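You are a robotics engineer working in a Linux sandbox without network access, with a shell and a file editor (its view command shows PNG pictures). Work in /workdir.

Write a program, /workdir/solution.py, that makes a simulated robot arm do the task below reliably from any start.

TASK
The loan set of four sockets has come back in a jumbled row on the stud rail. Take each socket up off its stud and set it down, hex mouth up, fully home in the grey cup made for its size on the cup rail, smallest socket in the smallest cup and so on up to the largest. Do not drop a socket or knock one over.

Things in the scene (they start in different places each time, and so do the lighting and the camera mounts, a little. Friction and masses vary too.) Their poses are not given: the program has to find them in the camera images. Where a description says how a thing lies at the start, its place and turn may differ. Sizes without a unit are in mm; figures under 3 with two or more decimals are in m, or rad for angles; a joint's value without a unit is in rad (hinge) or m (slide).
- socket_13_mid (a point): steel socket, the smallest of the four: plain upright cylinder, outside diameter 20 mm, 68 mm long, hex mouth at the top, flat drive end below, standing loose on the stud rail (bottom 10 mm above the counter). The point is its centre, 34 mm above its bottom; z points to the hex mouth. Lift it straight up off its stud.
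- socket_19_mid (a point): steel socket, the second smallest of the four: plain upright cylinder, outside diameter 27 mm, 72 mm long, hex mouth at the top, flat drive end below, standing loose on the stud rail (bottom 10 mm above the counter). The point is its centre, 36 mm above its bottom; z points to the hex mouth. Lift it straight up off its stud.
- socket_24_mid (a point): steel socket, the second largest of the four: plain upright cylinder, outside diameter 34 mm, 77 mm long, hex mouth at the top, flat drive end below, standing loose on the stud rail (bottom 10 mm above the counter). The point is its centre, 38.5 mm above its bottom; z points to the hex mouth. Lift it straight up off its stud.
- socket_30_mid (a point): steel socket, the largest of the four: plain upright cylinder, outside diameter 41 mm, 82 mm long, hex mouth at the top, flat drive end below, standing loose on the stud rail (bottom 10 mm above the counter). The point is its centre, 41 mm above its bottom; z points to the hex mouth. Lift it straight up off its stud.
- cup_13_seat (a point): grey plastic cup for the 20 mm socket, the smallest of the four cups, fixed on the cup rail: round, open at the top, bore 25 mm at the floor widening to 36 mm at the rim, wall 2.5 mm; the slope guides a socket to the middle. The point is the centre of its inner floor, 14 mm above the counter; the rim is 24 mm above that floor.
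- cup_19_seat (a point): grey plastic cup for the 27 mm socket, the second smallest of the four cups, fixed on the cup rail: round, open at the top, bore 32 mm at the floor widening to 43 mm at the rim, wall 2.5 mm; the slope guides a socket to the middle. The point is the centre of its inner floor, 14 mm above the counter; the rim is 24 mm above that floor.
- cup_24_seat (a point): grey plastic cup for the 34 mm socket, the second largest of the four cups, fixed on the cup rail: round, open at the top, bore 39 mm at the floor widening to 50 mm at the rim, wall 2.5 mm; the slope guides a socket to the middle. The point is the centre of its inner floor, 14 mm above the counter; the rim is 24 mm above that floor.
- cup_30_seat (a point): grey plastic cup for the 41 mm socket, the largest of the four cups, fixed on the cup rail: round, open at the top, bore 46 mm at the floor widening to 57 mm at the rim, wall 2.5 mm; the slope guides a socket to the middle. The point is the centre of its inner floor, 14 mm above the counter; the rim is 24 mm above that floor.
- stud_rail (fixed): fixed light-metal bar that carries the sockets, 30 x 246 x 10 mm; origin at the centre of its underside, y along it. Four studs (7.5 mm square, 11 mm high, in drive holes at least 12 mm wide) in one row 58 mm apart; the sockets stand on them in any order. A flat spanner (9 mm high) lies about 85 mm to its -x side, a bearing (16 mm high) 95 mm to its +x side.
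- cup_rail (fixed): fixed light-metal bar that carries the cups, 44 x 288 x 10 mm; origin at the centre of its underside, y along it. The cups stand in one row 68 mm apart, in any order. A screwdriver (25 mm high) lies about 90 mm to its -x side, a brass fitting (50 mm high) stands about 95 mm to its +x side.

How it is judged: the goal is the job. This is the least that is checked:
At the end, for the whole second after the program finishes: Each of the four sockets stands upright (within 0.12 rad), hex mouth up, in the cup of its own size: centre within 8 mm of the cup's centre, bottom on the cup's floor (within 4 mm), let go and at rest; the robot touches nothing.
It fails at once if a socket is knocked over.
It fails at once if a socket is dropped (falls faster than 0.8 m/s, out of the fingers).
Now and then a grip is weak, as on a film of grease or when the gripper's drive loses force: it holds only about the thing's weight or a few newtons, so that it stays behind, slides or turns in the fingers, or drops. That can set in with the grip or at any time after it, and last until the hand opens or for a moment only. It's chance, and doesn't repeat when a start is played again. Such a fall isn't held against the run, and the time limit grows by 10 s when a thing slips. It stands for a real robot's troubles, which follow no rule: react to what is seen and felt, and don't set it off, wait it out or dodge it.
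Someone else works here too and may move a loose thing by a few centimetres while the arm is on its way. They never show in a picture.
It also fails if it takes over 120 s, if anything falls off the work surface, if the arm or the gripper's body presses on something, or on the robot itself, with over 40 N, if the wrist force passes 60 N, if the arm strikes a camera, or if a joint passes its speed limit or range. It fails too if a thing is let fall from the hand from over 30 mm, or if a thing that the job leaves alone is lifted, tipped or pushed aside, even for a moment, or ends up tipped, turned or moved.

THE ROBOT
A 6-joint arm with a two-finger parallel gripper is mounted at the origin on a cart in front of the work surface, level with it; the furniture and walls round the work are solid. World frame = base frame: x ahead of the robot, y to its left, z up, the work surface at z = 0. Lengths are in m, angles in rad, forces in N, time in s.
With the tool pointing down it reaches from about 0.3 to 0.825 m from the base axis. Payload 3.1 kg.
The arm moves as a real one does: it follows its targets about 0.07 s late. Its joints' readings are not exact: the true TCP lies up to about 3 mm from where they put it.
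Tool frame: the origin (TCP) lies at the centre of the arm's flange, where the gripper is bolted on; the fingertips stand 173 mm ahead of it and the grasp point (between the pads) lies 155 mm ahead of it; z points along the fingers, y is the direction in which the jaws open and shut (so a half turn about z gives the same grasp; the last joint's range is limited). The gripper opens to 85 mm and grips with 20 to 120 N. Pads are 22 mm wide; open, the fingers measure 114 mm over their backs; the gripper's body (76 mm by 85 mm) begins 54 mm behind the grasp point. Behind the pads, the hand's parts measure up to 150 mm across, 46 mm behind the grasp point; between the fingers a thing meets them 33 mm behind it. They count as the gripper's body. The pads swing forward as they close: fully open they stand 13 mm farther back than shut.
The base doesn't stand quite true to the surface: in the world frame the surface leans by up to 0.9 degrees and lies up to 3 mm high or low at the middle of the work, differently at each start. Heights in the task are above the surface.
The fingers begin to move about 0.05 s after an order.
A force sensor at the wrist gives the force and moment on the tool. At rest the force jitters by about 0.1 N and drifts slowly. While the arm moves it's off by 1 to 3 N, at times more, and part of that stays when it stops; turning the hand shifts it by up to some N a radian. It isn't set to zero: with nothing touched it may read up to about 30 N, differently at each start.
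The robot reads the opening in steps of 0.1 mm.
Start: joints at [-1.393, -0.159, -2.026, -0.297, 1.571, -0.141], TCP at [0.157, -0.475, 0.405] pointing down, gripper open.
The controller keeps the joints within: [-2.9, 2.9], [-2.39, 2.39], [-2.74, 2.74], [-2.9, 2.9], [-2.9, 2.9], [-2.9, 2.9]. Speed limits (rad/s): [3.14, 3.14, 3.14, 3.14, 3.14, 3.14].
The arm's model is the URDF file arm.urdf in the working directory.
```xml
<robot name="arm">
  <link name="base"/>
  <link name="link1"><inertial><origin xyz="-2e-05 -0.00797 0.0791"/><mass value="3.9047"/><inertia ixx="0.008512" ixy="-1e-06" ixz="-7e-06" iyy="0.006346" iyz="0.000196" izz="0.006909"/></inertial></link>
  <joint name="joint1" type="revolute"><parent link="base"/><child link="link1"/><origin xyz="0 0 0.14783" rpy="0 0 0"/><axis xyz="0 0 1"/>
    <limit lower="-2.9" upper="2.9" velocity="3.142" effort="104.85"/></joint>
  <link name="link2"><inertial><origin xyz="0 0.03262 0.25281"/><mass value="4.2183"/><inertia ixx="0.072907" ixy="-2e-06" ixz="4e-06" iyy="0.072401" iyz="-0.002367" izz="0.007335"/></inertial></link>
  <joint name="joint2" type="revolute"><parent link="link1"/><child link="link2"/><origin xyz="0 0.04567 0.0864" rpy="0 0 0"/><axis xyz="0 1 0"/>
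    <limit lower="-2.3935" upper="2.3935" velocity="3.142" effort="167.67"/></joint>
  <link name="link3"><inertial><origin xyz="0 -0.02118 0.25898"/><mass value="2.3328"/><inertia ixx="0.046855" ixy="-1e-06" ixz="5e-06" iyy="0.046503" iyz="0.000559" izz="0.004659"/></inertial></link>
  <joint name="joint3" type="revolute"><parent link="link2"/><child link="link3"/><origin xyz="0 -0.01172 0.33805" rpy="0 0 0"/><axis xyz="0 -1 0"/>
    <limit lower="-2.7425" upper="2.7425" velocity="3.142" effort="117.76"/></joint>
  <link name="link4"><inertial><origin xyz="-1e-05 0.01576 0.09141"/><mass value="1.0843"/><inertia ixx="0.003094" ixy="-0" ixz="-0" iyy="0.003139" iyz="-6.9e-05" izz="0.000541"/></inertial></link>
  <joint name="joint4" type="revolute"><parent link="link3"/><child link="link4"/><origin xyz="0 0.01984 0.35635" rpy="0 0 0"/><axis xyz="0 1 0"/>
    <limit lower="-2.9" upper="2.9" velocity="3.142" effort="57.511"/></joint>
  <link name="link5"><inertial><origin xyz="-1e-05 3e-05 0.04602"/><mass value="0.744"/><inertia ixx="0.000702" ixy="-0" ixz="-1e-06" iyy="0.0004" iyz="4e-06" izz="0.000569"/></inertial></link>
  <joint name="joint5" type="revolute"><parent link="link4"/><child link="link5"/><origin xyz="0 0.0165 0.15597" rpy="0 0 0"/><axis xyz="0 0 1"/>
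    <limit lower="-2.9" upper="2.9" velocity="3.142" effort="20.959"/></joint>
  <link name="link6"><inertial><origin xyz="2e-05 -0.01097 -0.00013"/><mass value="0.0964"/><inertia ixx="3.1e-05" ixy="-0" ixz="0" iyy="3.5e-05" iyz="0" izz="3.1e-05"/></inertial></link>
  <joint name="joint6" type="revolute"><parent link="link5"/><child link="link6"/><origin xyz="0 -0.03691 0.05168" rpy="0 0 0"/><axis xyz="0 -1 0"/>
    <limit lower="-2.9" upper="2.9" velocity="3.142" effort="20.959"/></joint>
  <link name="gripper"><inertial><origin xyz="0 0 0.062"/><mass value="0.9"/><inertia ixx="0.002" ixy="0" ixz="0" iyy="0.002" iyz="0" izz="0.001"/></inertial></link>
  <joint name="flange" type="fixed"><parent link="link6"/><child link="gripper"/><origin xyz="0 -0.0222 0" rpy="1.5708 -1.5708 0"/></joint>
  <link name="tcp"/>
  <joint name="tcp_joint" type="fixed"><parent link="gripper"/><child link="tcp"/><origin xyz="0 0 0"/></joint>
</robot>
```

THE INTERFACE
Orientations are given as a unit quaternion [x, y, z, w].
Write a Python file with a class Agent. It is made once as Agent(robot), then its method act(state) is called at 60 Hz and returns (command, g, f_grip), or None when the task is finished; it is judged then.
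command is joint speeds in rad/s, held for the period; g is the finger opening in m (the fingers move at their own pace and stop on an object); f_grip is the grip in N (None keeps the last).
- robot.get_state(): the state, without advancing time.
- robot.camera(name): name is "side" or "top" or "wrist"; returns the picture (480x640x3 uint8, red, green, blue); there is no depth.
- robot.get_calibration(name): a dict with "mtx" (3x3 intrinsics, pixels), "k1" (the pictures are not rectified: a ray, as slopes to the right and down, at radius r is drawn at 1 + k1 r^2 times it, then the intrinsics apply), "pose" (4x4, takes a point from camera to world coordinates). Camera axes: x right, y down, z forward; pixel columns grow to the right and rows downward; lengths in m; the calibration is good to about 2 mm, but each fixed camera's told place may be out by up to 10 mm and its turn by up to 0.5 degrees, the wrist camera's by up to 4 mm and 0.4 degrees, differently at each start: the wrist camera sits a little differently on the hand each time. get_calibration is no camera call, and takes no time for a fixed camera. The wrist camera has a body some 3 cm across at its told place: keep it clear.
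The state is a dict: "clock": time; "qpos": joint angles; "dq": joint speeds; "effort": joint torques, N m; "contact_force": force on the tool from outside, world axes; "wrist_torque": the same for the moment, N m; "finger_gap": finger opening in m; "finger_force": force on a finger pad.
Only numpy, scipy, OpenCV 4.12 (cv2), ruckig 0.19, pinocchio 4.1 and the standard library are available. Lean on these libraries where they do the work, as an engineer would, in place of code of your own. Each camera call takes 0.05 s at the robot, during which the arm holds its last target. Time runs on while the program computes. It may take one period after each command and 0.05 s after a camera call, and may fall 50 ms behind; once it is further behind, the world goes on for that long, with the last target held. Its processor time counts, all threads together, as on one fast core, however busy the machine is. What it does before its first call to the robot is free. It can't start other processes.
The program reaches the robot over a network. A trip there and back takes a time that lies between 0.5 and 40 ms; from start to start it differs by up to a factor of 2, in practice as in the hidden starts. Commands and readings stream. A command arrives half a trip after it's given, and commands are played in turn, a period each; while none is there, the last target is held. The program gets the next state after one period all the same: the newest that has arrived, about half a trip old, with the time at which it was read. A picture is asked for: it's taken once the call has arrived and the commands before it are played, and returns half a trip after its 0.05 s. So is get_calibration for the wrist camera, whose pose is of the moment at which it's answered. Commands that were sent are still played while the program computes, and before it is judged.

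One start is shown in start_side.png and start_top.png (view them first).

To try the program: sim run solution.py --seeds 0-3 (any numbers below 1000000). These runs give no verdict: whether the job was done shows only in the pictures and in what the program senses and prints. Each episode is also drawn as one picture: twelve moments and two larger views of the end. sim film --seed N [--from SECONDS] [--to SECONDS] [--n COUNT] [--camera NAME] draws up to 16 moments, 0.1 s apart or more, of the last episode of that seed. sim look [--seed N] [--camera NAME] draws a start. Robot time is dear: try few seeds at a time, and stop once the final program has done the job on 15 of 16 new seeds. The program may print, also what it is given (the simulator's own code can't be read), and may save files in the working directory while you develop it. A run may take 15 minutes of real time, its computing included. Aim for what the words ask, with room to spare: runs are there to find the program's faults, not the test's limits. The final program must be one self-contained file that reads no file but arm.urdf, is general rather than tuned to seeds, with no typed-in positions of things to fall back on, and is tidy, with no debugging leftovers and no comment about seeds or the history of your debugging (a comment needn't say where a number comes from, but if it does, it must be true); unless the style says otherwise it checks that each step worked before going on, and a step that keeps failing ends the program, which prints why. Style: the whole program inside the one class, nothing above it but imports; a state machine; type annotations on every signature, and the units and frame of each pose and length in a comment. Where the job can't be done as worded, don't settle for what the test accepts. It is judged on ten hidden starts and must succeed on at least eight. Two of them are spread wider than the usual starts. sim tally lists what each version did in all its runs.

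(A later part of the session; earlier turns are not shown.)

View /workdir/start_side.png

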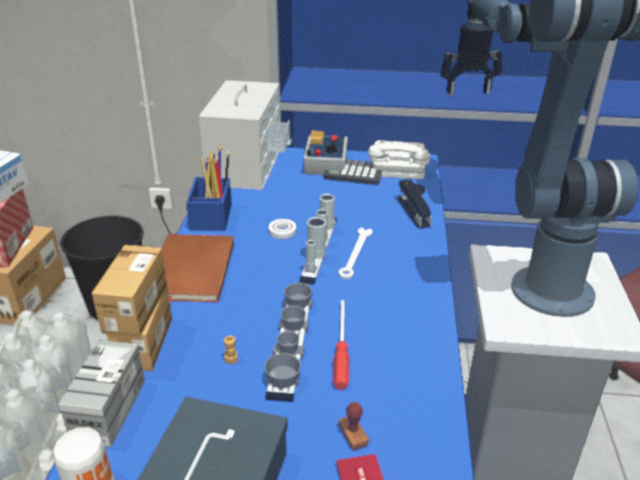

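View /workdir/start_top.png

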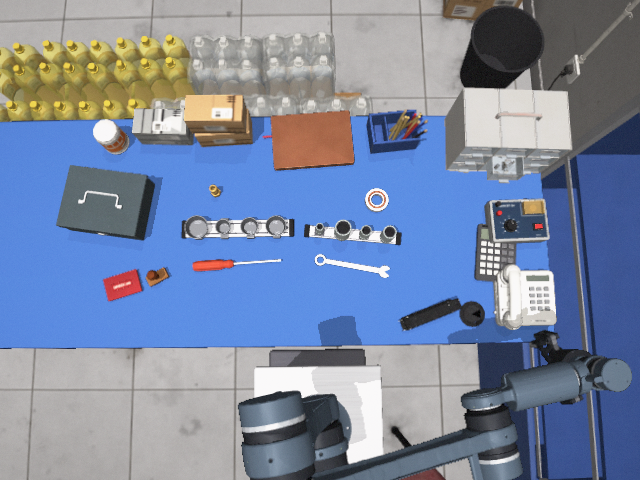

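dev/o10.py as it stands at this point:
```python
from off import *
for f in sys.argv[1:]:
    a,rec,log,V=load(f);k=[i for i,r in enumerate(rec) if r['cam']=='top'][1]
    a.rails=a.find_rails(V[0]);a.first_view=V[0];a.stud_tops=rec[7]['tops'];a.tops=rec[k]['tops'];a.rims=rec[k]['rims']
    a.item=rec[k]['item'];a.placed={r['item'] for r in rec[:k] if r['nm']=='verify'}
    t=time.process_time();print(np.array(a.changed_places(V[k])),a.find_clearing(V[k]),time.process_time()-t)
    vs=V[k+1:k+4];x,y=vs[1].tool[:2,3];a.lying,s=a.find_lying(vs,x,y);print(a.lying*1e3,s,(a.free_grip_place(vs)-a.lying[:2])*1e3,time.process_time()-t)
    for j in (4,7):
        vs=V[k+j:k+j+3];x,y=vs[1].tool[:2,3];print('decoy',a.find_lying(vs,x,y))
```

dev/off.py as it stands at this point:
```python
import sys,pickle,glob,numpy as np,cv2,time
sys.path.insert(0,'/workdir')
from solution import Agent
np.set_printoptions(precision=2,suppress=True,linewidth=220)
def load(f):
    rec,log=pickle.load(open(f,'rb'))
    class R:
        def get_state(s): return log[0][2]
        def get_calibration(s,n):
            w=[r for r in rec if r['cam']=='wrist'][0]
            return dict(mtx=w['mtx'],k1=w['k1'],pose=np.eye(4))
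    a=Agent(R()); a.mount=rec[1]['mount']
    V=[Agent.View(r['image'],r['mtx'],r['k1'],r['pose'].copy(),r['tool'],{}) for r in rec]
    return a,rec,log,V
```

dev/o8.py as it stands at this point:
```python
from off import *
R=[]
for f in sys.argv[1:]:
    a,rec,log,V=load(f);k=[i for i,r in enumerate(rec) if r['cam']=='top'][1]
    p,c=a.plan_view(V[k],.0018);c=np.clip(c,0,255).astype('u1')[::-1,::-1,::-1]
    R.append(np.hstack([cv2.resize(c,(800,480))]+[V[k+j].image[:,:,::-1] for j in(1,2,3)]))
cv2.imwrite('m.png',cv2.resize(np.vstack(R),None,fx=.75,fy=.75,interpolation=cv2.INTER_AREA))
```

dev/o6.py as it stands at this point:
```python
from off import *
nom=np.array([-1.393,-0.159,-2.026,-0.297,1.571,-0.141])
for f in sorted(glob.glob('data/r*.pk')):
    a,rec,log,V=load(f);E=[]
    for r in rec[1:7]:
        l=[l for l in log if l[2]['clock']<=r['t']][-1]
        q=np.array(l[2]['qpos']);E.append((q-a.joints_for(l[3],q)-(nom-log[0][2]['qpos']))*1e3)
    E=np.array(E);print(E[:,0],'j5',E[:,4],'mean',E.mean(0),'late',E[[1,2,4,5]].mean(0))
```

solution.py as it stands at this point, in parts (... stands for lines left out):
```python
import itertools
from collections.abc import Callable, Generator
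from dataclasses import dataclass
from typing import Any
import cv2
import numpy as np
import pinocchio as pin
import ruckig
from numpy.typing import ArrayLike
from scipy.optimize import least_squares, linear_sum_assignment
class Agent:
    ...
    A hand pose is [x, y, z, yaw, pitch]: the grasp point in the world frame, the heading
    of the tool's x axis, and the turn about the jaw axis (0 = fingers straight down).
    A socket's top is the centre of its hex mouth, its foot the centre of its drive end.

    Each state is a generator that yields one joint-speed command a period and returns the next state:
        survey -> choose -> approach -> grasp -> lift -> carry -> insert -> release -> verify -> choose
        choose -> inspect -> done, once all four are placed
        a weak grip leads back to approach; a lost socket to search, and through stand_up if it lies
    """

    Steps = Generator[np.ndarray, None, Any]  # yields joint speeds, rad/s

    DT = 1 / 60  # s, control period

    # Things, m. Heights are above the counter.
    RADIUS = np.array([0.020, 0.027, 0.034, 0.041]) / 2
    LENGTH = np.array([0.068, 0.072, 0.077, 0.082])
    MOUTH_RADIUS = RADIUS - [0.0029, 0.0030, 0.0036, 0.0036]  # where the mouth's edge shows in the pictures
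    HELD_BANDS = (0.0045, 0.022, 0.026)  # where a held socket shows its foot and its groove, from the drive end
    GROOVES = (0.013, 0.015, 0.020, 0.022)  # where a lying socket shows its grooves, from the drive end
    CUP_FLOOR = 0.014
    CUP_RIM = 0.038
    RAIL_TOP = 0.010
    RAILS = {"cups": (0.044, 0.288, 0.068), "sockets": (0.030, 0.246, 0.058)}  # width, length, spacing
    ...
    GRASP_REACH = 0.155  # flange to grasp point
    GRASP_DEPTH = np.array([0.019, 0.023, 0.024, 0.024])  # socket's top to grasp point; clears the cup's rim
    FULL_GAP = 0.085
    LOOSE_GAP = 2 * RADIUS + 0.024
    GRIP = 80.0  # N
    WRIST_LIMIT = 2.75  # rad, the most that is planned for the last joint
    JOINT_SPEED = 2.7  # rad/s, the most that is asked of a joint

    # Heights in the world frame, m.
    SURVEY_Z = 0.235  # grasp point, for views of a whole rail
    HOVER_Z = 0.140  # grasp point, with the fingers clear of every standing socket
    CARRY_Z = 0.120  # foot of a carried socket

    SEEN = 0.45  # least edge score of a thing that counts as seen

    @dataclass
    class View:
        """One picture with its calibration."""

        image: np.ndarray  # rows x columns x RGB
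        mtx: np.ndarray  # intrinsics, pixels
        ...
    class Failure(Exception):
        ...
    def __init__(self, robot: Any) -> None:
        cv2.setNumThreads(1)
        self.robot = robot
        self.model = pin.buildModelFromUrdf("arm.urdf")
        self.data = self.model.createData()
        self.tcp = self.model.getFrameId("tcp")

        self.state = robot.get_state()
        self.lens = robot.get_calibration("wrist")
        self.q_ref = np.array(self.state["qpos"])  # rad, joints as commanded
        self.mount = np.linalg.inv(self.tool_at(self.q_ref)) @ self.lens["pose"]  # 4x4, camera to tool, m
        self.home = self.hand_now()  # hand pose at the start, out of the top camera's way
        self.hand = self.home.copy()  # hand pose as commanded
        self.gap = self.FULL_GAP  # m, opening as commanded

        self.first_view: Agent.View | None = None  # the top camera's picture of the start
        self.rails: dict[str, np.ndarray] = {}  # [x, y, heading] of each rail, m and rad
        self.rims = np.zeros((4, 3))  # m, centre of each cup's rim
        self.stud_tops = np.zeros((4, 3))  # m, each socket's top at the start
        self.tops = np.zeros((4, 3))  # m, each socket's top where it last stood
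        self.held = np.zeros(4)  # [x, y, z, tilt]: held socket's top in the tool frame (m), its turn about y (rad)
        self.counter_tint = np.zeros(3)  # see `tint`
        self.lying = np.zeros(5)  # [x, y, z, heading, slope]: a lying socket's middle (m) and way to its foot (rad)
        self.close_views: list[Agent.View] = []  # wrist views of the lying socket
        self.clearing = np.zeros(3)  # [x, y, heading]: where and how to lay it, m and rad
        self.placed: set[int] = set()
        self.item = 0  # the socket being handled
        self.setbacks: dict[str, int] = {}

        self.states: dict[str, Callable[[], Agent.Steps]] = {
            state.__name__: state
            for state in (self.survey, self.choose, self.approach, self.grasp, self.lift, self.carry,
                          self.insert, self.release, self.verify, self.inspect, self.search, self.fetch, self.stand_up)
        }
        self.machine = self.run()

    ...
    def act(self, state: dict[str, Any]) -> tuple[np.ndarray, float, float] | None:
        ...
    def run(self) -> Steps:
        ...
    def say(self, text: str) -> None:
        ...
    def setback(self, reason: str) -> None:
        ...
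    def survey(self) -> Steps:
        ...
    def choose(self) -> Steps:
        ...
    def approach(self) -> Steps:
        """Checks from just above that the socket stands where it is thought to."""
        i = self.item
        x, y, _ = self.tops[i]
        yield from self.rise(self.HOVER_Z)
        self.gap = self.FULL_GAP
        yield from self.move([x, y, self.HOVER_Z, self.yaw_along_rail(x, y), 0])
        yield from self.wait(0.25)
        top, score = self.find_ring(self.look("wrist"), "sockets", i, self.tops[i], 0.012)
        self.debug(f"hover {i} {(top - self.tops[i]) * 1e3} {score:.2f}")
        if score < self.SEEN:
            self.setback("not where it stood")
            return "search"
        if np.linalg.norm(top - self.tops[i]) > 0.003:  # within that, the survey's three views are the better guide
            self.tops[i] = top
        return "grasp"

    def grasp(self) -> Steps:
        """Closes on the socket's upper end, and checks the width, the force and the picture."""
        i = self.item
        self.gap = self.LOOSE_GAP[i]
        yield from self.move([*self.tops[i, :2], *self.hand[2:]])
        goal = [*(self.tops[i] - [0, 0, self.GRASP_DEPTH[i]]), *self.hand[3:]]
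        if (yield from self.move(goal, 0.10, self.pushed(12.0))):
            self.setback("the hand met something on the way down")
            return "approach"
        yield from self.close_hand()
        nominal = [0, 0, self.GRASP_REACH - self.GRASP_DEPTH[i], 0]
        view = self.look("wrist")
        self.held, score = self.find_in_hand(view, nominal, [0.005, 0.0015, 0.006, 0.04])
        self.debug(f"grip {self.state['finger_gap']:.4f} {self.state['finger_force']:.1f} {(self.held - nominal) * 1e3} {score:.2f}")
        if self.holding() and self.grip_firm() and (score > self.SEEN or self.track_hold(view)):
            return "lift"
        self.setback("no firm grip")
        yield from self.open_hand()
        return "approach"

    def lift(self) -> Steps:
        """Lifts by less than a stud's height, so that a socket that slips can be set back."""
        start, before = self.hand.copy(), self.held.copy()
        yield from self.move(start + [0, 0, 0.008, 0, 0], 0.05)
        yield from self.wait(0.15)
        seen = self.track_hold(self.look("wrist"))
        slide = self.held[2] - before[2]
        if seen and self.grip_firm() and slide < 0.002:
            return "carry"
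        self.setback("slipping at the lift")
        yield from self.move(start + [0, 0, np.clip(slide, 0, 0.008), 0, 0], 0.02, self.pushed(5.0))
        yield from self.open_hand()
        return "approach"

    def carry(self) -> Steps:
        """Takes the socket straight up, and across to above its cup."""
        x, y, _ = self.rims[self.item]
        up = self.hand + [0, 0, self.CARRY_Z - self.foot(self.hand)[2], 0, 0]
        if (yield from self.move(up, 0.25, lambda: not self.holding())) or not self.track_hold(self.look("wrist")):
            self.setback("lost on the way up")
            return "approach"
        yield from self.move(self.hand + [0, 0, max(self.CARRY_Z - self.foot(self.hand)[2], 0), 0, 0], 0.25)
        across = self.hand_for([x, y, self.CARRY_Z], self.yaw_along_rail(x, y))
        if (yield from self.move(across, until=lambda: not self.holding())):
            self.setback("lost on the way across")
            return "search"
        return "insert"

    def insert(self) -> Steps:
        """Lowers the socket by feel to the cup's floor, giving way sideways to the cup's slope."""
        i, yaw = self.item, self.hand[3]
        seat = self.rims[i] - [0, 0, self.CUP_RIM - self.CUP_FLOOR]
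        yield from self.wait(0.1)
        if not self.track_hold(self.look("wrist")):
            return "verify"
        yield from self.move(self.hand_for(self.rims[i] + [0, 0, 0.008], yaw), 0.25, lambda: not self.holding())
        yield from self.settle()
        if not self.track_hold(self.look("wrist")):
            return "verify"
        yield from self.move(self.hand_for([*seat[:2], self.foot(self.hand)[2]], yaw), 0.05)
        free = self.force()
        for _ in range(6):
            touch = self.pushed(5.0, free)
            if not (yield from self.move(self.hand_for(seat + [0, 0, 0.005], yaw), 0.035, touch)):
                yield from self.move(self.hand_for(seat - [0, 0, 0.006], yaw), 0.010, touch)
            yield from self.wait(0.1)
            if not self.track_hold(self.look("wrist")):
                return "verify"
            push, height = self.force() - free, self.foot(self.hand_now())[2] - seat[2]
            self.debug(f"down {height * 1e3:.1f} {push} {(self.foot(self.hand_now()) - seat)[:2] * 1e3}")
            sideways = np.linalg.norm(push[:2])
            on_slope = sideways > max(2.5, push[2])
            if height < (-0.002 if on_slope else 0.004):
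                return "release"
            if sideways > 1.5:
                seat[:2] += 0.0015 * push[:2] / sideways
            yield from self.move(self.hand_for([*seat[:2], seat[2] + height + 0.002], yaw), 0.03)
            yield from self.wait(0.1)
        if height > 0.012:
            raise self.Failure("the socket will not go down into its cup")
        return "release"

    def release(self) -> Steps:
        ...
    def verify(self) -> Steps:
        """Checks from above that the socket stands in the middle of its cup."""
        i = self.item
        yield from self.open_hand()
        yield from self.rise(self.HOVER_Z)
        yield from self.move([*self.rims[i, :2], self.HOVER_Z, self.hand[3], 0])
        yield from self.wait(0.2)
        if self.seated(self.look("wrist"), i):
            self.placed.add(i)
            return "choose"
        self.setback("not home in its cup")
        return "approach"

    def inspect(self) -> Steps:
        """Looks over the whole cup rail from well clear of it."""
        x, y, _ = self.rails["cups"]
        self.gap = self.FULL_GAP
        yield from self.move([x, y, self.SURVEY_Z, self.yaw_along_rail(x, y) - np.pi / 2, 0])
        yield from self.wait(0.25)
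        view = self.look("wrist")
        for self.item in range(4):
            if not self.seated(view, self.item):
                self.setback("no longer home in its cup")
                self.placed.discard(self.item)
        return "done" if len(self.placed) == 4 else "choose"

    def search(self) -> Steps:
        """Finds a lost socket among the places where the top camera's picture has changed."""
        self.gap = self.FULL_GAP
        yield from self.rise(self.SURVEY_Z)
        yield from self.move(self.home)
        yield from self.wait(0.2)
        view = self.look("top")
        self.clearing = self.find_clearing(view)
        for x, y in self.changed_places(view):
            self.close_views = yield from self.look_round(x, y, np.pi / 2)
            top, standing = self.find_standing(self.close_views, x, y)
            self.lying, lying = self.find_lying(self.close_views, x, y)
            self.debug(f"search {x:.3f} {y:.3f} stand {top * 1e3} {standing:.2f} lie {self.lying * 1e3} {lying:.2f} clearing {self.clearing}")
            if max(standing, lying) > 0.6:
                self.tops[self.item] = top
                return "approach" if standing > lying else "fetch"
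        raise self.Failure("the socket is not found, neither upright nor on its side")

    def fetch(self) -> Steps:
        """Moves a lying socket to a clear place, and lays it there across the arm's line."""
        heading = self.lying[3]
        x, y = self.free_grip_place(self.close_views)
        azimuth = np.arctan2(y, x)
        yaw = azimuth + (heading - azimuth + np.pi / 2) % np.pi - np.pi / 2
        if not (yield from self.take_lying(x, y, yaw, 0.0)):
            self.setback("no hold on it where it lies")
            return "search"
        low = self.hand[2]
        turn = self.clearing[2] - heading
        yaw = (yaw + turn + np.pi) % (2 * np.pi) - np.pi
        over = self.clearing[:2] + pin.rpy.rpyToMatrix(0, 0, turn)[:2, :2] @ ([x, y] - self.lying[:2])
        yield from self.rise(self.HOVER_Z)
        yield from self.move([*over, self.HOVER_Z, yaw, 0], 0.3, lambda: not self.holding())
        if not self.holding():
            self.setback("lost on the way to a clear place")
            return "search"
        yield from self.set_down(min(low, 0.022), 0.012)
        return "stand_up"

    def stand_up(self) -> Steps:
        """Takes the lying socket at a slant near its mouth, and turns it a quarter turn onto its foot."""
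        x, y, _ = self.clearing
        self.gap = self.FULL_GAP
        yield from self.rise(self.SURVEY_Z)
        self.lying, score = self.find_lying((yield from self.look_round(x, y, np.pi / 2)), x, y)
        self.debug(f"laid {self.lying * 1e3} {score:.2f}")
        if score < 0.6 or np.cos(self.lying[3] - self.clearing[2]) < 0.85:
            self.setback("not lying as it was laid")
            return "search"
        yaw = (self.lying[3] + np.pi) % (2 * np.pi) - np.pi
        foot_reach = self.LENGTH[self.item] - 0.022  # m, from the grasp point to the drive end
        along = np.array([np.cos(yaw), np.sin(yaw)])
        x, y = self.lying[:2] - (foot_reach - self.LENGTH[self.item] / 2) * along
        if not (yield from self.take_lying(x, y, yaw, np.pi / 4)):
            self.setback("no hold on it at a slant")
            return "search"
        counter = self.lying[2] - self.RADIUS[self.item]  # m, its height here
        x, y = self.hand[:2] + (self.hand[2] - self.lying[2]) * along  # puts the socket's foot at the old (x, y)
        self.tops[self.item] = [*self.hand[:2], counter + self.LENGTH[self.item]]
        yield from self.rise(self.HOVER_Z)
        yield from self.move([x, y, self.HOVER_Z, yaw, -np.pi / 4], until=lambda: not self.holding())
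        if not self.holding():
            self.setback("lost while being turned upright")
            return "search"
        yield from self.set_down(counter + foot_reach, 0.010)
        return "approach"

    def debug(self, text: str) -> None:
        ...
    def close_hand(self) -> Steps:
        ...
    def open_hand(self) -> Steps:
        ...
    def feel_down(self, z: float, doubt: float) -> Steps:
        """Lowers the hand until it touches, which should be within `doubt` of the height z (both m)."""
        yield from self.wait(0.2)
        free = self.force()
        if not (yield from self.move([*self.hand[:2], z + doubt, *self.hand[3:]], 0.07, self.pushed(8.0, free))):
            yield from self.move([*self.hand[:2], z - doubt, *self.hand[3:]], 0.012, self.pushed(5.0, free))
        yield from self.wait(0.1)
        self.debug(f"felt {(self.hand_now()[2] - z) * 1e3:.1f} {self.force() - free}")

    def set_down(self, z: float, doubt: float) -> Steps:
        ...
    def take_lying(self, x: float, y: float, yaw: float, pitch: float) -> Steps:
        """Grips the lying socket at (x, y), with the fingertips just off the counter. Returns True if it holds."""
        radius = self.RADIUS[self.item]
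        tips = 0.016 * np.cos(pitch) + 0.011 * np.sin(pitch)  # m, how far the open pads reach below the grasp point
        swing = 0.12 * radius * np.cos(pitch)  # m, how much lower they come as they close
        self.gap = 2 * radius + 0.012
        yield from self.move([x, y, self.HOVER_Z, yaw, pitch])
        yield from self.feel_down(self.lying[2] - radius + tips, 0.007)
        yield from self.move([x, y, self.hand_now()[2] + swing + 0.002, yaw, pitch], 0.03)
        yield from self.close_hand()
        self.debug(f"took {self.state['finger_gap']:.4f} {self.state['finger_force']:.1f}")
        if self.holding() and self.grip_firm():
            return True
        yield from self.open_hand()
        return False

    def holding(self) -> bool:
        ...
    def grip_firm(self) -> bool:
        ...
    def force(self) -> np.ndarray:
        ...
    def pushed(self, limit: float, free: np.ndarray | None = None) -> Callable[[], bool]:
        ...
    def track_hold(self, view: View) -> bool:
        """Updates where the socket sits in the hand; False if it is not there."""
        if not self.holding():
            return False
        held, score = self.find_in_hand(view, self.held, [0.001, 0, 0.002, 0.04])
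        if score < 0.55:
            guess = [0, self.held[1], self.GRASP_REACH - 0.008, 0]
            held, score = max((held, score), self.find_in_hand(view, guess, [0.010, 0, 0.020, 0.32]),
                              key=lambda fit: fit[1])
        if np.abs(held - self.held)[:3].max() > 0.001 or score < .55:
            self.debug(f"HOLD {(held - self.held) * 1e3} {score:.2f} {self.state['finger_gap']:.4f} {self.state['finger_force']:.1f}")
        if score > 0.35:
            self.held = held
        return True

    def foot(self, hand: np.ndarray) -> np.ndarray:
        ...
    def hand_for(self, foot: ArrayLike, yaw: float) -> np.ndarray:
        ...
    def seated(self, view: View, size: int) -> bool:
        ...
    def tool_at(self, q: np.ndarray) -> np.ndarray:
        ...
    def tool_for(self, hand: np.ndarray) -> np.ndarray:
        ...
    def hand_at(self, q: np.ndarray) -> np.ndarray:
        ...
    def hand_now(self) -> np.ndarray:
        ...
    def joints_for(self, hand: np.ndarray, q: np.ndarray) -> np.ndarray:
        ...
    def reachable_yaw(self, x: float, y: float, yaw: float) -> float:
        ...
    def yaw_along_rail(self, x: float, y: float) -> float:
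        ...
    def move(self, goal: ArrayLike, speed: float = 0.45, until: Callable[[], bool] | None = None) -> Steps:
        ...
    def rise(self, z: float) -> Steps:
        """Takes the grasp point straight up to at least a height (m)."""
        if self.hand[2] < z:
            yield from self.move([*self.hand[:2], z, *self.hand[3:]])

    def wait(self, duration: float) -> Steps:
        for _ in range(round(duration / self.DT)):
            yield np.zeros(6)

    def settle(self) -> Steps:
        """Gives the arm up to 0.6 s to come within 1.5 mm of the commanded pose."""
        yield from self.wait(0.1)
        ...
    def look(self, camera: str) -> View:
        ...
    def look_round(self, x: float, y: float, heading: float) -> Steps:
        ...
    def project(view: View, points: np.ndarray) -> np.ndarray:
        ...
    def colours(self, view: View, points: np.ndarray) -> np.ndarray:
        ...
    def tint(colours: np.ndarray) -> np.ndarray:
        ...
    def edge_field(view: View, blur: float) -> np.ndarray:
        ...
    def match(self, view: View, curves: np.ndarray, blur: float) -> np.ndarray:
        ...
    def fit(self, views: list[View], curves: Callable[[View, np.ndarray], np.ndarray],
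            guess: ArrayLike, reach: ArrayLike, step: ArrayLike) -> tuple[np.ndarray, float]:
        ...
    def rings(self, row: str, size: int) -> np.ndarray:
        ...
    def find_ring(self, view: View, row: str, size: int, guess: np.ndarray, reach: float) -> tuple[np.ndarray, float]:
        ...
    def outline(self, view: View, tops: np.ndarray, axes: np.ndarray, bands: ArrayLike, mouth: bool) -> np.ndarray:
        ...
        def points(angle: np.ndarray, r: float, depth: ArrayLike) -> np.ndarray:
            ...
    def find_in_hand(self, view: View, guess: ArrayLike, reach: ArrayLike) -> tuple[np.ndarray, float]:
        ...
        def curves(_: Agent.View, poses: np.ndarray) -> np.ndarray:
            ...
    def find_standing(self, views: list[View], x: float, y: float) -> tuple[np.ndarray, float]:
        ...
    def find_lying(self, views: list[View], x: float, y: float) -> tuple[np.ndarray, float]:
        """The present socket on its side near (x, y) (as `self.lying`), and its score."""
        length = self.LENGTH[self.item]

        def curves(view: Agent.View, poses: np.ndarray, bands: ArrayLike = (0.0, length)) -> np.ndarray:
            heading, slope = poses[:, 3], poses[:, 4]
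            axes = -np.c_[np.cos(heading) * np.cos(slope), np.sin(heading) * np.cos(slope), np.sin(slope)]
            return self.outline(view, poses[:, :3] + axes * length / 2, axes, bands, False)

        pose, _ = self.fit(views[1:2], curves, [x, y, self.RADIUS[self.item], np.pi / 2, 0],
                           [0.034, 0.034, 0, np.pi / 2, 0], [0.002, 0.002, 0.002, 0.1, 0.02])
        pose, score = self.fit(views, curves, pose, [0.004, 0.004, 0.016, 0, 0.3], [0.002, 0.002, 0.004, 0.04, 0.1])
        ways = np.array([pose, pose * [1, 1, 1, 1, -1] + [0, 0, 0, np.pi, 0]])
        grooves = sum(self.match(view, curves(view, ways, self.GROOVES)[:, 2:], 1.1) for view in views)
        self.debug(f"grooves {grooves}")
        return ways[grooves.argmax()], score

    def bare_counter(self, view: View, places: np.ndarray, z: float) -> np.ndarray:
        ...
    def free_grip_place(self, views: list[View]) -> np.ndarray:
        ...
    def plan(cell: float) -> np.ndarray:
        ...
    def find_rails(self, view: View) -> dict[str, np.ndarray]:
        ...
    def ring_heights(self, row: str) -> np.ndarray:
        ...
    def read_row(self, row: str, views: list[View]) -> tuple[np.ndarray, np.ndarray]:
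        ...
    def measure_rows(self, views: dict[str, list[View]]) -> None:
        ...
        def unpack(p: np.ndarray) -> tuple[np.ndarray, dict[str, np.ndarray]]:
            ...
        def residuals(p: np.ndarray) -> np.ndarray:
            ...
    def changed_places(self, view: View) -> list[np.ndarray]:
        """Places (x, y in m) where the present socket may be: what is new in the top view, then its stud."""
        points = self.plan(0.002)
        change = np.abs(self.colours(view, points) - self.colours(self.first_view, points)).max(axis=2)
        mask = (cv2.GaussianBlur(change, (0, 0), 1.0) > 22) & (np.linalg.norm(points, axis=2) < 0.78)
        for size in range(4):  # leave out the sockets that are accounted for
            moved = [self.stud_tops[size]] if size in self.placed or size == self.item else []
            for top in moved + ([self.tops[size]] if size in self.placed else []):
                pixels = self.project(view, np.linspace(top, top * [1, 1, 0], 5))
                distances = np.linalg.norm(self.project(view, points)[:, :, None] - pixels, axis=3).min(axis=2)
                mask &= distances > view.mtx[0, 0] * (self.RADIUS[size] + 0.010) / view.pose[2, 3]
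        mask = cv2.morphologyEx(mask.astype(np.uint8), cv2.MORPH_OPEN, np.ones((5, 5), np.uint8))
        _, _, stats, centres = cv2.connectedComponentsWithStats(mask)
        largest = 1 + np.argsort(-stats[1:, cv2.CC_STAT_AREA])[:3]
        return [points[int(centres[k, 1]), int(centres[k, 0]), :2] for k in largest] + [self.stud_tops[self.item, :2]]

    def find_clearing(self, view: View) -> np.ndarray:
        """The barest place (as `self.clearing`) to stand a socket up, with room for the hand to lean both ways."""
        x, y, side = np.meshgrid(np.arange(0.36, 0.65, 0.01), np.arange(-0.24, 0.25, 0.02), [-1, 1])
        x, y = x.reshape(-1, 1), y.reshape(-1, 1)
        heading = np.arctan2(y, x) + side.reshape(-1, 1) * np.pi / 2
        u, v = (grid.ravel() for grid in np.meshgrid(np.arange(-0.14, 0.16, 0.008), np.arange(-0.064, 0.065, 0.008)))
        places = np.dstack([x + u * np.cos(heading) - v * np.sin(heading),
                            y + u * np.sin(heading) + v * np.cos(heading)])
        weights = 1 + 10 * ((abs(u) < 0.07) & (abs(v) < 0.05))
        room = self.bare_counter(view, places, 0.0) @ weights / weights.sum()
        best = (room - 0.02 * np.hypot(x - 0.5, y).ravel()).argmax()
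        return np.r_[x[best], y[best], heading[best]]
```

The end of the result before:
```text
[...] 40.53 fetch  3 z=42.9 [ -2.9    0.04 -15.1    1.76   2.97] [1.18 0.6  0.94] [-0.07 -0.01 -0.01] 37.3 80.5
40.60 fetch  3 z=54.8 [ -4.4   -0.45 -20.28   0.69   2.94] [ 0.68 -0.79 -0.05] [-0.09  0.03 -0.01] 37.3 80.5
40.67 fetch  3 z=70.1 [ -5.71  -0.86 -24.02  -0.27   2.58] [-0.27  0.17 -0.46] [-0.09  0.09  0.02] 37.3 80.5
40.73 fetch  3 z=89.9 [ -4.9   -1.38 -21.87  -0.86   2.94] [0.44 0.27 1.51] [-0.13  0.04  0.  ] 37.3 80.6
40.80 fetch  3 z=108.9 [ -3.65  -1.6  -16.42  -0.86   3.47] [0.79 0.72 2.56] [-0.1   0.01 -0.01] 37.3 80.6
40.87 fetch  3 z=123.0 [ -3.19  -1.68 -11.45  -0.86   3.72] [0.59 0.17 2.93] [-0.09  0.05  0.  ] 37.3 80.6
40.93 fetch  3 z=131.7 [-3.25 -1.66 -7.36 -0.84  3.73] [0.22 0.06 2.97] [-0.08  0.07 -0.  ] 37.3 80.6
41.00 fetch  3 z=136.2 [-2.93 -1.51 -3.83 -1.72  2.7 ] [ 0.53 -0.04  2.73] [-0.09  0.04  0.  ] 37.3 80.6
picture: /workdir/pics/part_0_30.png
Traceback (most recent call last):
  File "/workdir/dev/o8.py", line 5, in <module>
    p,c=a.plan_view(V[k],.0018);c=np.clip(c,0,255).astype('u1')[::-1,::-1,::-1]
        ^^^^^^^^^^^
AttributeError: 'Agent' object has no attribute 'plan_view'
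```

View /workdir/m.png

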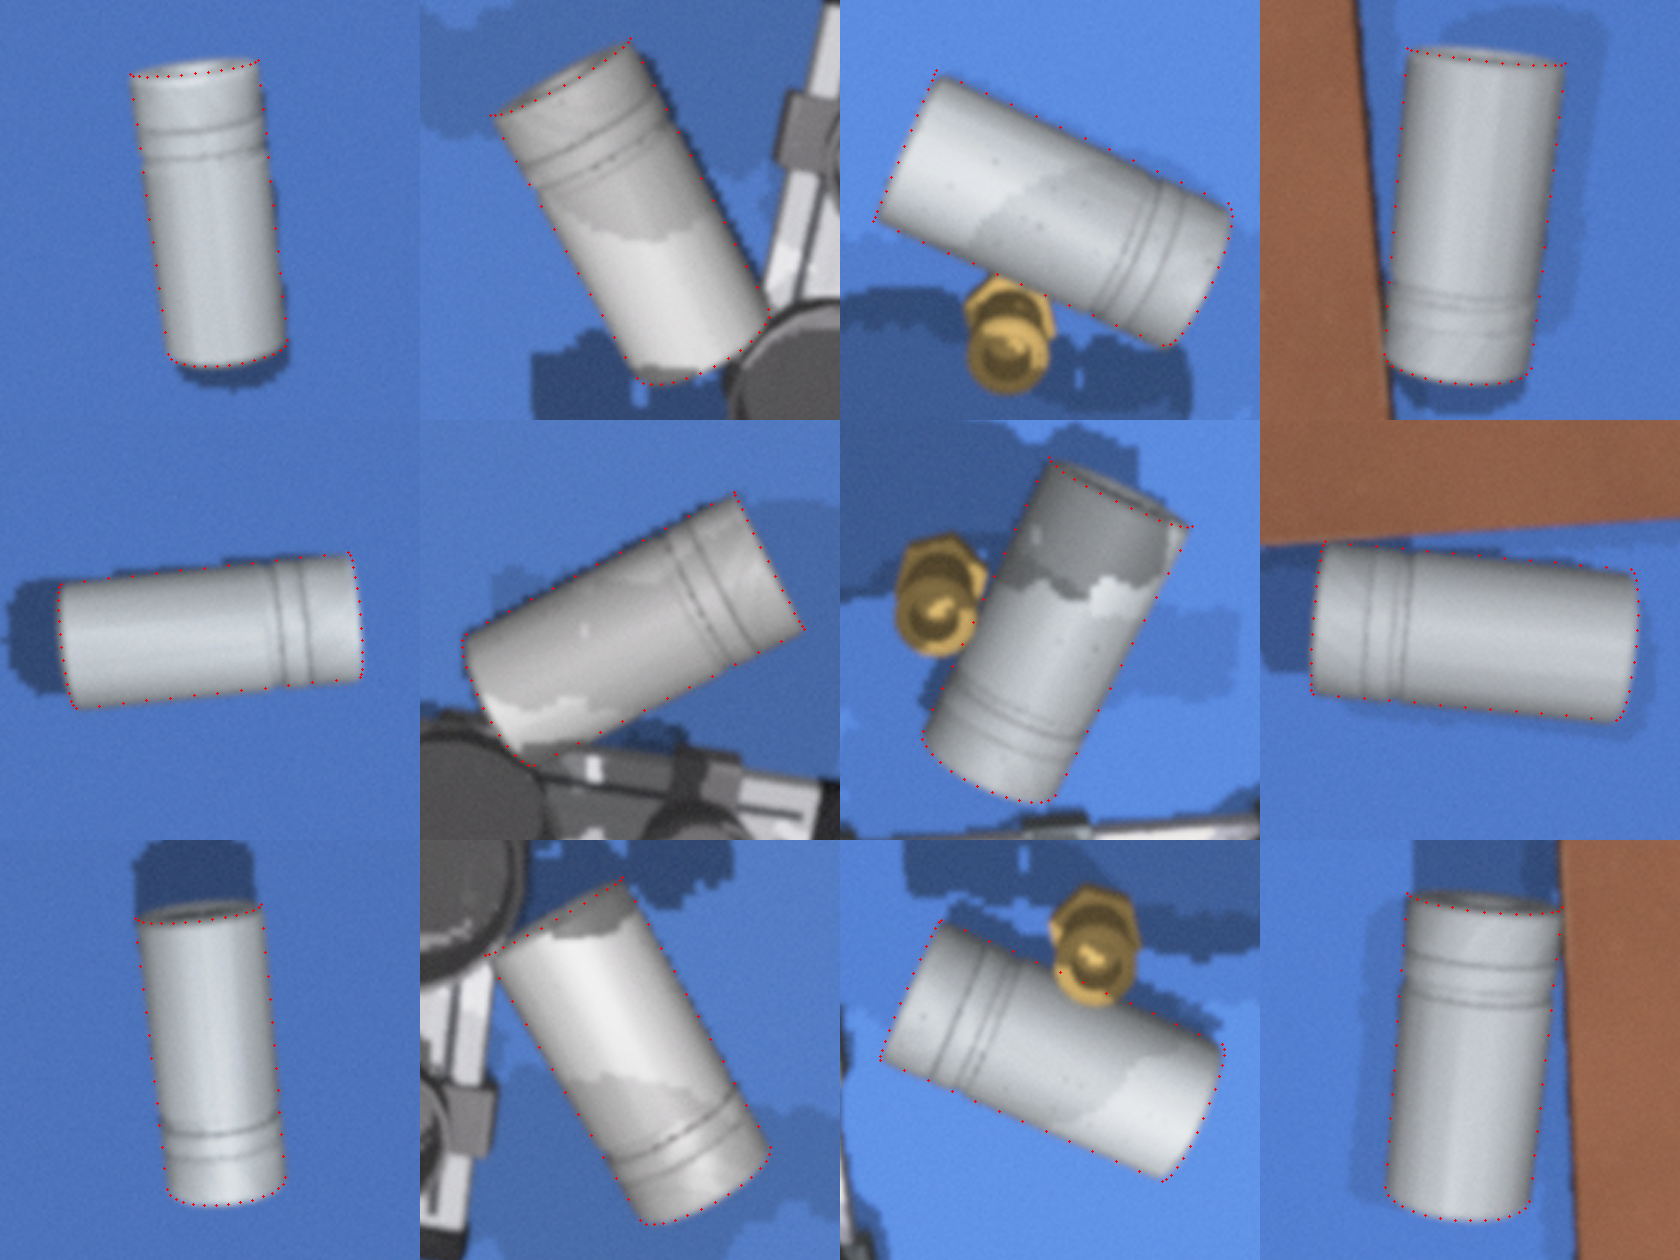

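```bash
cd /workdir; sed -i 's/p,c=a.plan_view(V\[k\],.0018)/c=a.colours(V[k],a.plan(.0018))/' dev/o8.py; python dev/o8.py data/r0247_19123.pk data/r3170_19122.pk
```

View /workdir/m.png

View /workdir/pics/part_0_30.png

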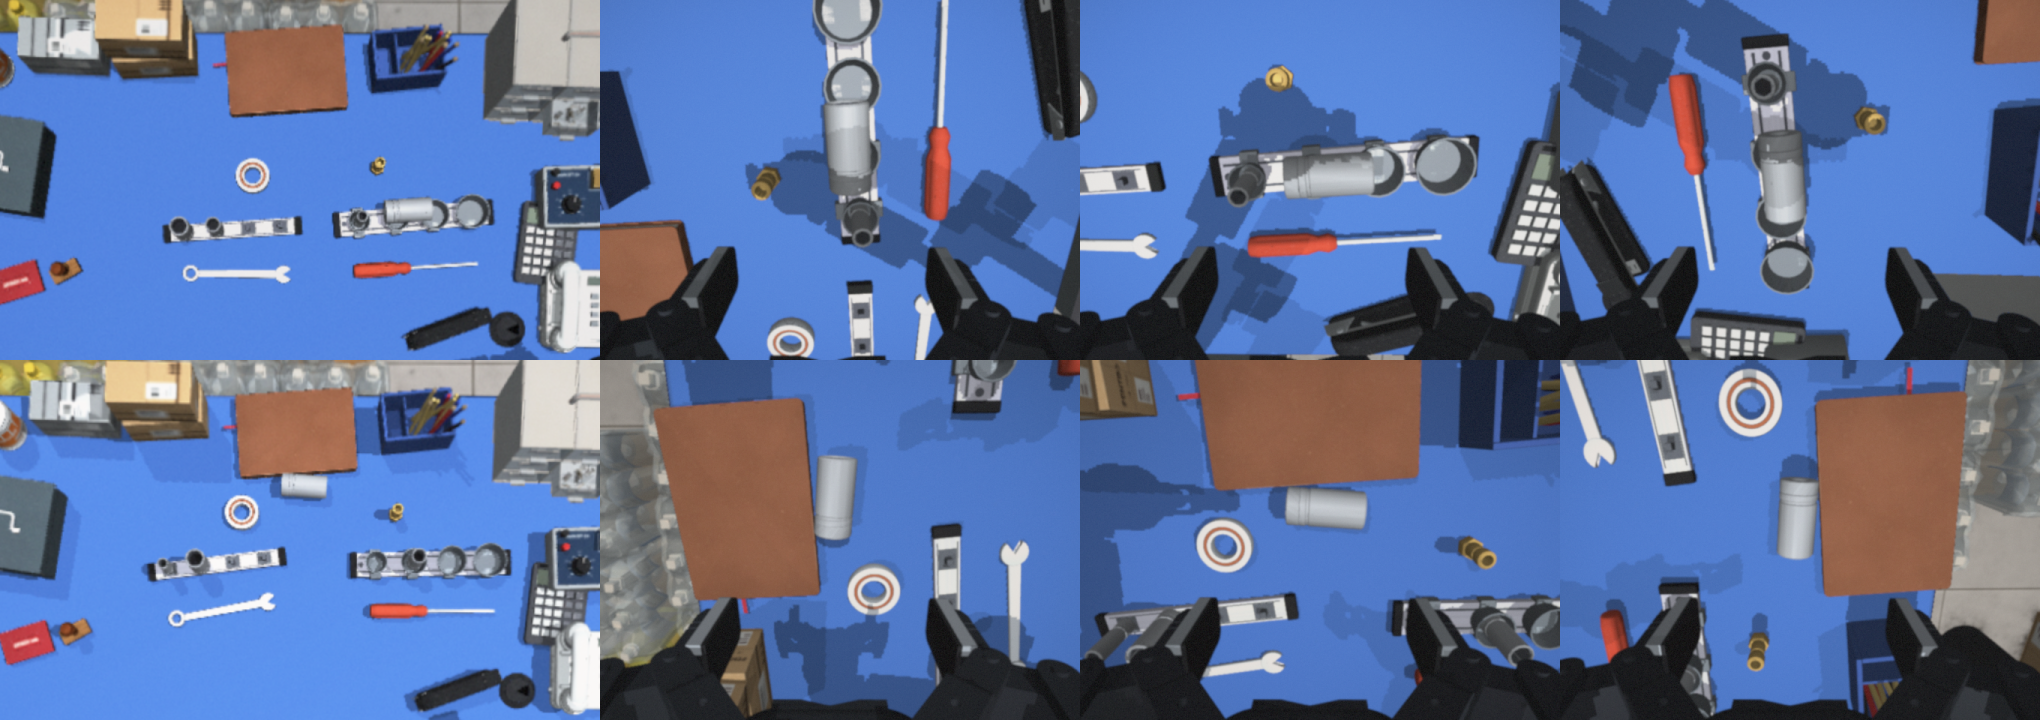

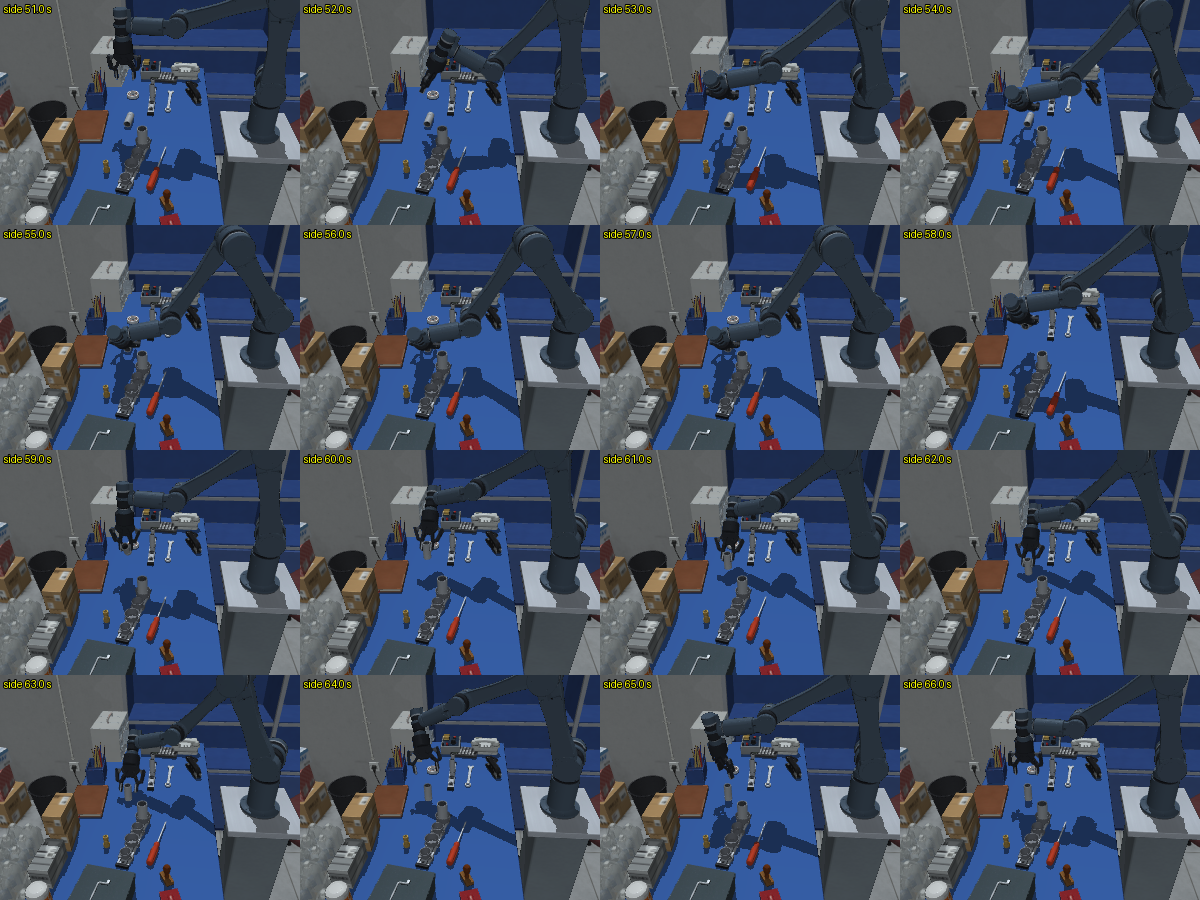

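```bash
cd /workdir; python - <<'E'
s=open('solution.py').read()
def rep(a,b):
    global s
    assert s.count(a)==1,(s.count(a),a); s=s.replace(a,b)
rep('''        if score < self.SEEN:
            self.setback("not where it stood")
            return "search"
        if np.linalg.norm(top - self.tops[i]) > 0.003:  # within that, the survey's three views are the better guide
            self.tops[i] = top
        return "grasp"
''','''        if score < self.SEEN or np.linalg.norm(top - self.tops[i]) > 0.004:
            self.setback("not where it stood")
            return "recheck"
        self.tops[i] = (self.tops[i] + top) / 2
        return "grasp"
''')
rep('''    def search(self)''','''    def recheck(self) -> Steps:
        """Measures the socket anew if it stands near where it was expected."""
        x, y, _ = self.tops[self.item]
        yield from self.rise(self.SURVEY_Z)
        top, score = self.find_standing((yield from self.look_round(x, y, np.pi / 2)), x, y)
        self.debug(f"recheck {(top - self.tops[self.item]) * 1e3} {score:.2f}")
        if score < self.FOUND:
            return "search"
        self.tops[self.item] = top
        return "approach"

    def search(self)''')
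rep("self.verify, self.inspect, self.search, self.fetch, self.stand_up)","self.verify, self.inspect,\n                          self.recheck, self.search, self.fetch, self.stand_up)")
rep("if max(standing, lying) > 0.6:","if max(standing, lying) > self.FOUND:")
rep("if score < 0.6 or np.cos","if score < self.FOUND or np.cos")
rep("    SEEN = 0.45  # least edge score of a thing that counts as seen\n","    # Least edge scores of a socket.\n    SEEN = 0.40  # where it is expected\n    FOUND = 0.55  # where it is searched for\n")
rep('''        a weak grip leads back to approach; a lost socket to search, and through stand_up if it lies
''','''        grasp or lift -> approach, if the grip is weak
        recheck -> search -> fetch -> stand_up -> approach, as far as needed, if a socket is lost or lies on its side
''')
rep('''        self.held, score = self.find_in_hand(view, nominal, [0.005, 0.0015, 0.006, 0.04])
        self.debug(f"grip {self.state['finger_gap']:.4f} {self.state['finger_force']:.1f} {(self.held - nominal) * 1e3} {score:.2f}")
        if self.holding() and self.grip_firm() and (score > self.SEEN or self.track_hold(view)):
''','''        self.held, score = self.find_in_hand(view, nominal, [0.005, 0.0015, 0.006, 0.04])
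        self.held_score = max(score, 0.7)
        self.debug(f"grip {self.state['finger_gap']:.4f} {self.state['finger_force']:.1f} {(self.held - nominal) * 1e3} {score:.2f}")
        if self.grip_firm() and self.track_hold(view):
''')
rep('''        if score < 0.55:
            guess = [0, self.held[1], self.GRASP_REACH - 0.008, 0]
            held, score = max((held, score), self.find_in_hand(view, guess, [0.010, 0, 0.020, 0.32]),
                              key=lambda fit: fit[1])
''','''        if score < 0.85 * self.held_score:  # it may have slid or turned further than that
            guess = [0, self.held[1], self.GRASP_REACH - 0.008, 0]
            far, far_score = self.find_in_hand(view, guess, [0.010, 0, 0.022, 0.32])
            if far_score > score + 0.03:
                held, score = far, far_score
''')
rep('''        if score > 0.35:
            self.held = held
''','''        if score > self.SEEN:
            self.held, self.held_score = held, score
''')
rep("        self.counter_tint = np.zeros(3)","        self.held_score = 0.0  # edge score of that pose\n        self.counter_tint = np.zeros(3)")
rep('''        for self.item in range(4):
            if not self.seated(view, self.item):
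                self.setback("no longer home in its cup")
                self.placed.discard(self.item)
''','''        for size in range(4):
            if not self.seated(view, size):
                self.item = size
                self.placed.discard(size)
                self.setback("no longer home in its cup")
''')
rep("        low = self.hand[2]\n","        low = self.hand[2] - self.lying[2] + self.RADIUS[self.item]  # m, grasp point over the socket's underside\n")
rep("self.set_down(min(low, 0.022), 0.012)","self.set_down(low, 0.010)")
rep('''        if not (yield from self.move([*self.hand[:2], z + doubt, *self.hand[3:]], 0.07, self.pushed(8.0, free))):
            yield from self.move([*self.hand[:2], z - doubt, *self.hand[3:]], 0.012, self.pushed(5.0, free))
''','''        for height, speed in ((0.030, 0.055), (doubt, 0.025), (-doubt, 0.012)):
            if (yield from self.move([*self.hand[:2], z + height, *self.hand[3:]], speed, self.pushed(5.0, free))):
                break
''')
rep('''        yield from self.move([x, y, self.HOVER_Z, yaw, pitch])
''','''        yield from self.move([x, y, self.HOVER_Z, yaw, 0])
        yield from self.move([x, y, self.HOVER_Z, yaw, pitch])
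''')
rep('''        """Takes the grasp point straight up to at least a height (m)."""
        if self.hand[2] < z:
            yield from self.move([*self.hand[:2], z, *self.hand[3:]])
''','''        """Takes the grasp point straight up to at least a height (m)."""
        if self.hand[2] < z:
            yield from self.move([*self.hand[:2], z, *self.hand[3:]])

    def withdraw(self, z: float) -> Steps:
        """Rises to at least a height (m), then points the fingers down and opens them wide."""
        yield from self.rise(z)
        self.gap = self.FULL_GAP
        if abs(self.hand[4]) > 0.1:
            yield from self.move([*self.hand[:4], 0])
''')
rep('''        yield from self.rise(self.HOVER_Z)
        self.gap = self.FULL_GAP
        yield from self.move([x, y, self.HOVER_Z, self.yaw''','''        yield from self.withdraw(self.HOVER_Z)
        yield from self.move([x, y, self.HOVER_Z, self.yaw''')
assert s.count('''        self.gap = self.FULL_GAP
        yield from self.rise(self.SURVEY_Z)
''')==2
s=s.replace('''        self.gap = self.FULL_GAP
        yield from self.rise(self.SURVEY_Z)
''','''        yield from self.withdraw(self.SURVEY_Z)
''')
rep('''        yield from self.open_hand()
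        yield from self.rise(self.HOVER_Z)
        yield from self.move([*self.rims''','''        yield from self.withdraw(self.HOVER_Z)
        yield from self.move([*self.rims''')
rep('''        self.gap = self.FULL_GAP
        yield from self.move([x, y, self.SURVEY_Z, self.yaw_along''','''        yield from self.move([x, y, self.SURVEY_Z, self.yaw_along''')
s=s.replace('''        if not self.track_hold(self.look("wrist")):
            return "verify"''','''        if not self.track_hold(self.look("wrist")):
            return "release"''').replace('''            if not self.track_hold(self.look("wrist")):
                return "verify"''','''            if not self.track_hold(self.look("wrist")):
                return "release"''')
rep('''            self.setback("lost on the way up")
''','''            self.setback("lost on the way up")
            yield from self.open_hand()
''')
rep('''        pose, _ = self.fit(views[1:2], curves, [x, y, self.RADIUS[self.item], np.pi / 2, 0],
                           [0.034, 0.034, 0, np.pi / 2, 0], [0.002, 0.002, 0.002, 0.1, 0.02])
        pose, score = self.fit(views, curves, pose, [0.004, 0.004, 0.016, 0, 0.3], [0.002, 0.002, 0.004, 0.04, 0.1])
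''','''        fits = []
        for support in (0.003, self.CUP_RIM - 0.006):  # m: on the counter or a rail, or across the cups
            pose, _ = self.fit(views[1:2], curves, [x, y, support + self.RADIUS[self.item], np.pi / 2, 0],
                               [0.034, 0.034, 0, np.pi / 2, 0], [0.002, 0.002, 0.002, 0.1, 0.02])
            fits.append(self.fit(views, curves, pose, [0.004, 0.004, 0.016, 0, 0.4], [0.002, 0.002, 0.004, 0.04, 0.1]))
        pose, score = max(fits, key=lambda fit: fit[1])
''')
rep("np.arange(0.36, 0.65, 0.01), np.arange(-0.24, 0.25, 0.02)","np.arange(0.38, 0.63, 0.01), np.arange(-0.20, 0.21, 0.02)")
open('solution.py','w').write(s)
E
python dev/o10.py data/r0247_19123.pk | grep -v rail
cat > dev/o11.py <<'E'
from off import *
import itertools,pinocchio as pin
a,rec,log,V=load('data/r0247_19123.pk')
bad=0;low=1
for x,y,sd in itertools.product((.38,.5,.62),(-.2,0,.2),(-1,1)):
  for dy in(-.3,0,.3):
    q=a.q_ref.copy();h=a.home.copy();yaw=np.arctan2(y,x)+sd*np.pi/2+dy
    try:
        for g in([x,y,.235,0,0],[x,y,.14,yaw,0],[x,y,.14,yaw,.785],[x,y,.02,yaw,.785],[x,y,.14,yaw,.785],[x,y,.14,yaw,-.785],[x,y,.04,yaw,-.785],[x,y,.235,yaw,-.785]):
            for p in np.linspace(h,g,40):
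                q=a.joints_for(p,q);low=min(low,a.data.oMi[4].translation[2])
            h=np.array(g)
    except Exception as e: print(x,y,sd,dy,e)
print('lowest joint 4',low)
a.debug=lambda t:None
Agent.debug=lambda s,t:None
import solution
for f in sorted(glob.glob('data/r*.pk')):
    a,rec,log,V=load(f)
    a.RAILS=dict(Agent.RAILS,c2=Agent.RAILS['sockets'],c3=Agent.RAILS['cups']);out=[]
    a.debug=lambda t:out.append(t.split()[-1])
    try:a.find_rails(V[0])
    except Exception:pass
    o=list(out);a.RAILS=Agent.RAILS;a.rails=a.find_rails(V[0]);M=[]
    def lsa(S,maximize):
        t=sorted(S[range(4),p].sum() for p in itertools.permutations(range(4)));M.append(t[-1]-t[-2])
        from scipy.optimize import linear_sum_assignment as l
        return l(S,maximize=True)
    solution.linear_sum_assignment=lsa
    a.measure_rows({r:[v for v in V[1:7] if np.linalg.norm(v.tool[:2,3]-a.rails[r][:2])<.06] for r in a.rails})
    print(f,o,np.array(M))
E
python dev/o11.py
```

```text
[[ 0.49 -0.2 ]
 [ 0.47  0.11]
 [ 0.48 -0.1 ]
 [ 0.46  0.08]] [ 0.6  -0.06 -1.67] 0.616299047
[  0.0 s] grooves [ 0.44 -0.43]
[ 481.94 -208.28   58.75 1633.3   -10.  ] 0.6363694667816162 [  0.94 -14.97] 2.058592041
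[  0.0 s] grooves [-0.07 -0.28]
decoy (array([0.43, 0.1 , 0.  , 3.22, 0.04]), 0.3607436418533325)
[  0.0 s] grooves [ 0.11 -0.54]
decoy (array([ 0.47, -0.14,  0.01,  1.65, -0.34]), 0.36718037724494934)
lowest joint 4 0.1350879540554255
data/r0190_17929.pk ['0.96', '0.88', '0.65', '0.58'] [0.6  0.82]
data/r0247_18804.pk ['0.96', '0.95', '0.63', '0.58'] [0.5  0.79]
data/r0247_19123.pk ['0.96', '0.95', '0.63', '0.58'] [0.51 0.8 ]
data/r0325_18804.pk ['0.97', '0.86', '0.63', '0.59'] [0.56 0.9 ]
data/r0325_19122.pk ['0.97', '0.86', '0.63', '0.59'] [0.56 0.9 ]
data/r0343_17939.pk ['0.94', '0.86', '0.60', '0.65'] [0.61 0.86]
data/r0448_18528.pk ['0.93', '0.89', '0.63', '0.58'] [0.53 0.81]
data/r0887_17957.pk ['0.97', '0.90', '0.61', '0.61'] [0.63 0.89]
data/r1097_18804.pk ['0.95', '0.91', '0.62', '0.60'] [0.47 0.94]
data/r1097_19123.pk ['0.95', '0.91', '0.62', '0.60'] [0.47 0.95]
data/r1838_17301.pk ['0.93', '0.90', '0.64', '0.57'] [0.45 0.76]
data/r1972_18528.pk ['0.90', '0.93', '0.60', '0.60'] [0.39 0.89]
data/r2098_17301.pk ['0.97', '0.88', '0.63', '0.57'] [0.4  0.67]
data/r2215_17801.pk ['0.93', '0.84', '0.62', '0.63'] [0.56 0.91]
data/r3170_18804.pk ['0.95', '0.89', '0.63', '0.60'] [0.49 0.61]
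data/r3170_19122.pk ['0.95', '0.89', '0.63', '0.60'] [0.49 0.61]
data/r3231_18528.pk ['0.97', '0.89', '0.65', '0.58'] [0.45 0.84]
data/r3764_18651.pk ['0.99', '0.89', '0.63', '0.60'] [0.58 0.89]
data/r4364_18643.pk ['0.96', '0.85', '0.61', '0.61'] [0.57 0.95]
data/r5920_17801.pk ['0.96', '0.94', '0.61', '0.64'] [0.55 0.77]
data/r6341_18647.pk ['0.97', '0.91', '0.60', '0.60'] [0.69 0.78]
data/r6496_17801.pk ['0.95', '0.93', '0.63', '0.60'] [0.53 0.82]
data/r6775_17301.pk ['0.97', '0.93', '0.63', '0.54'] [0.63 0.85]
data/r6968_17942.pk ['0.93', '0.93', '0.64', '0.57'] [0.59 0.86]
data/r8602_18640.pk ['0.97', '0.92', '0.62', '0.65'] [0.61 0.82]
data/r9697_17800.pk ['0.96', '0.93', '0.63', '0.58'] [0.56 0.89]
data/r9942_18528.pk ['0.96', '0.90', '0.63', '0.60'] [0.59 0.75]
```

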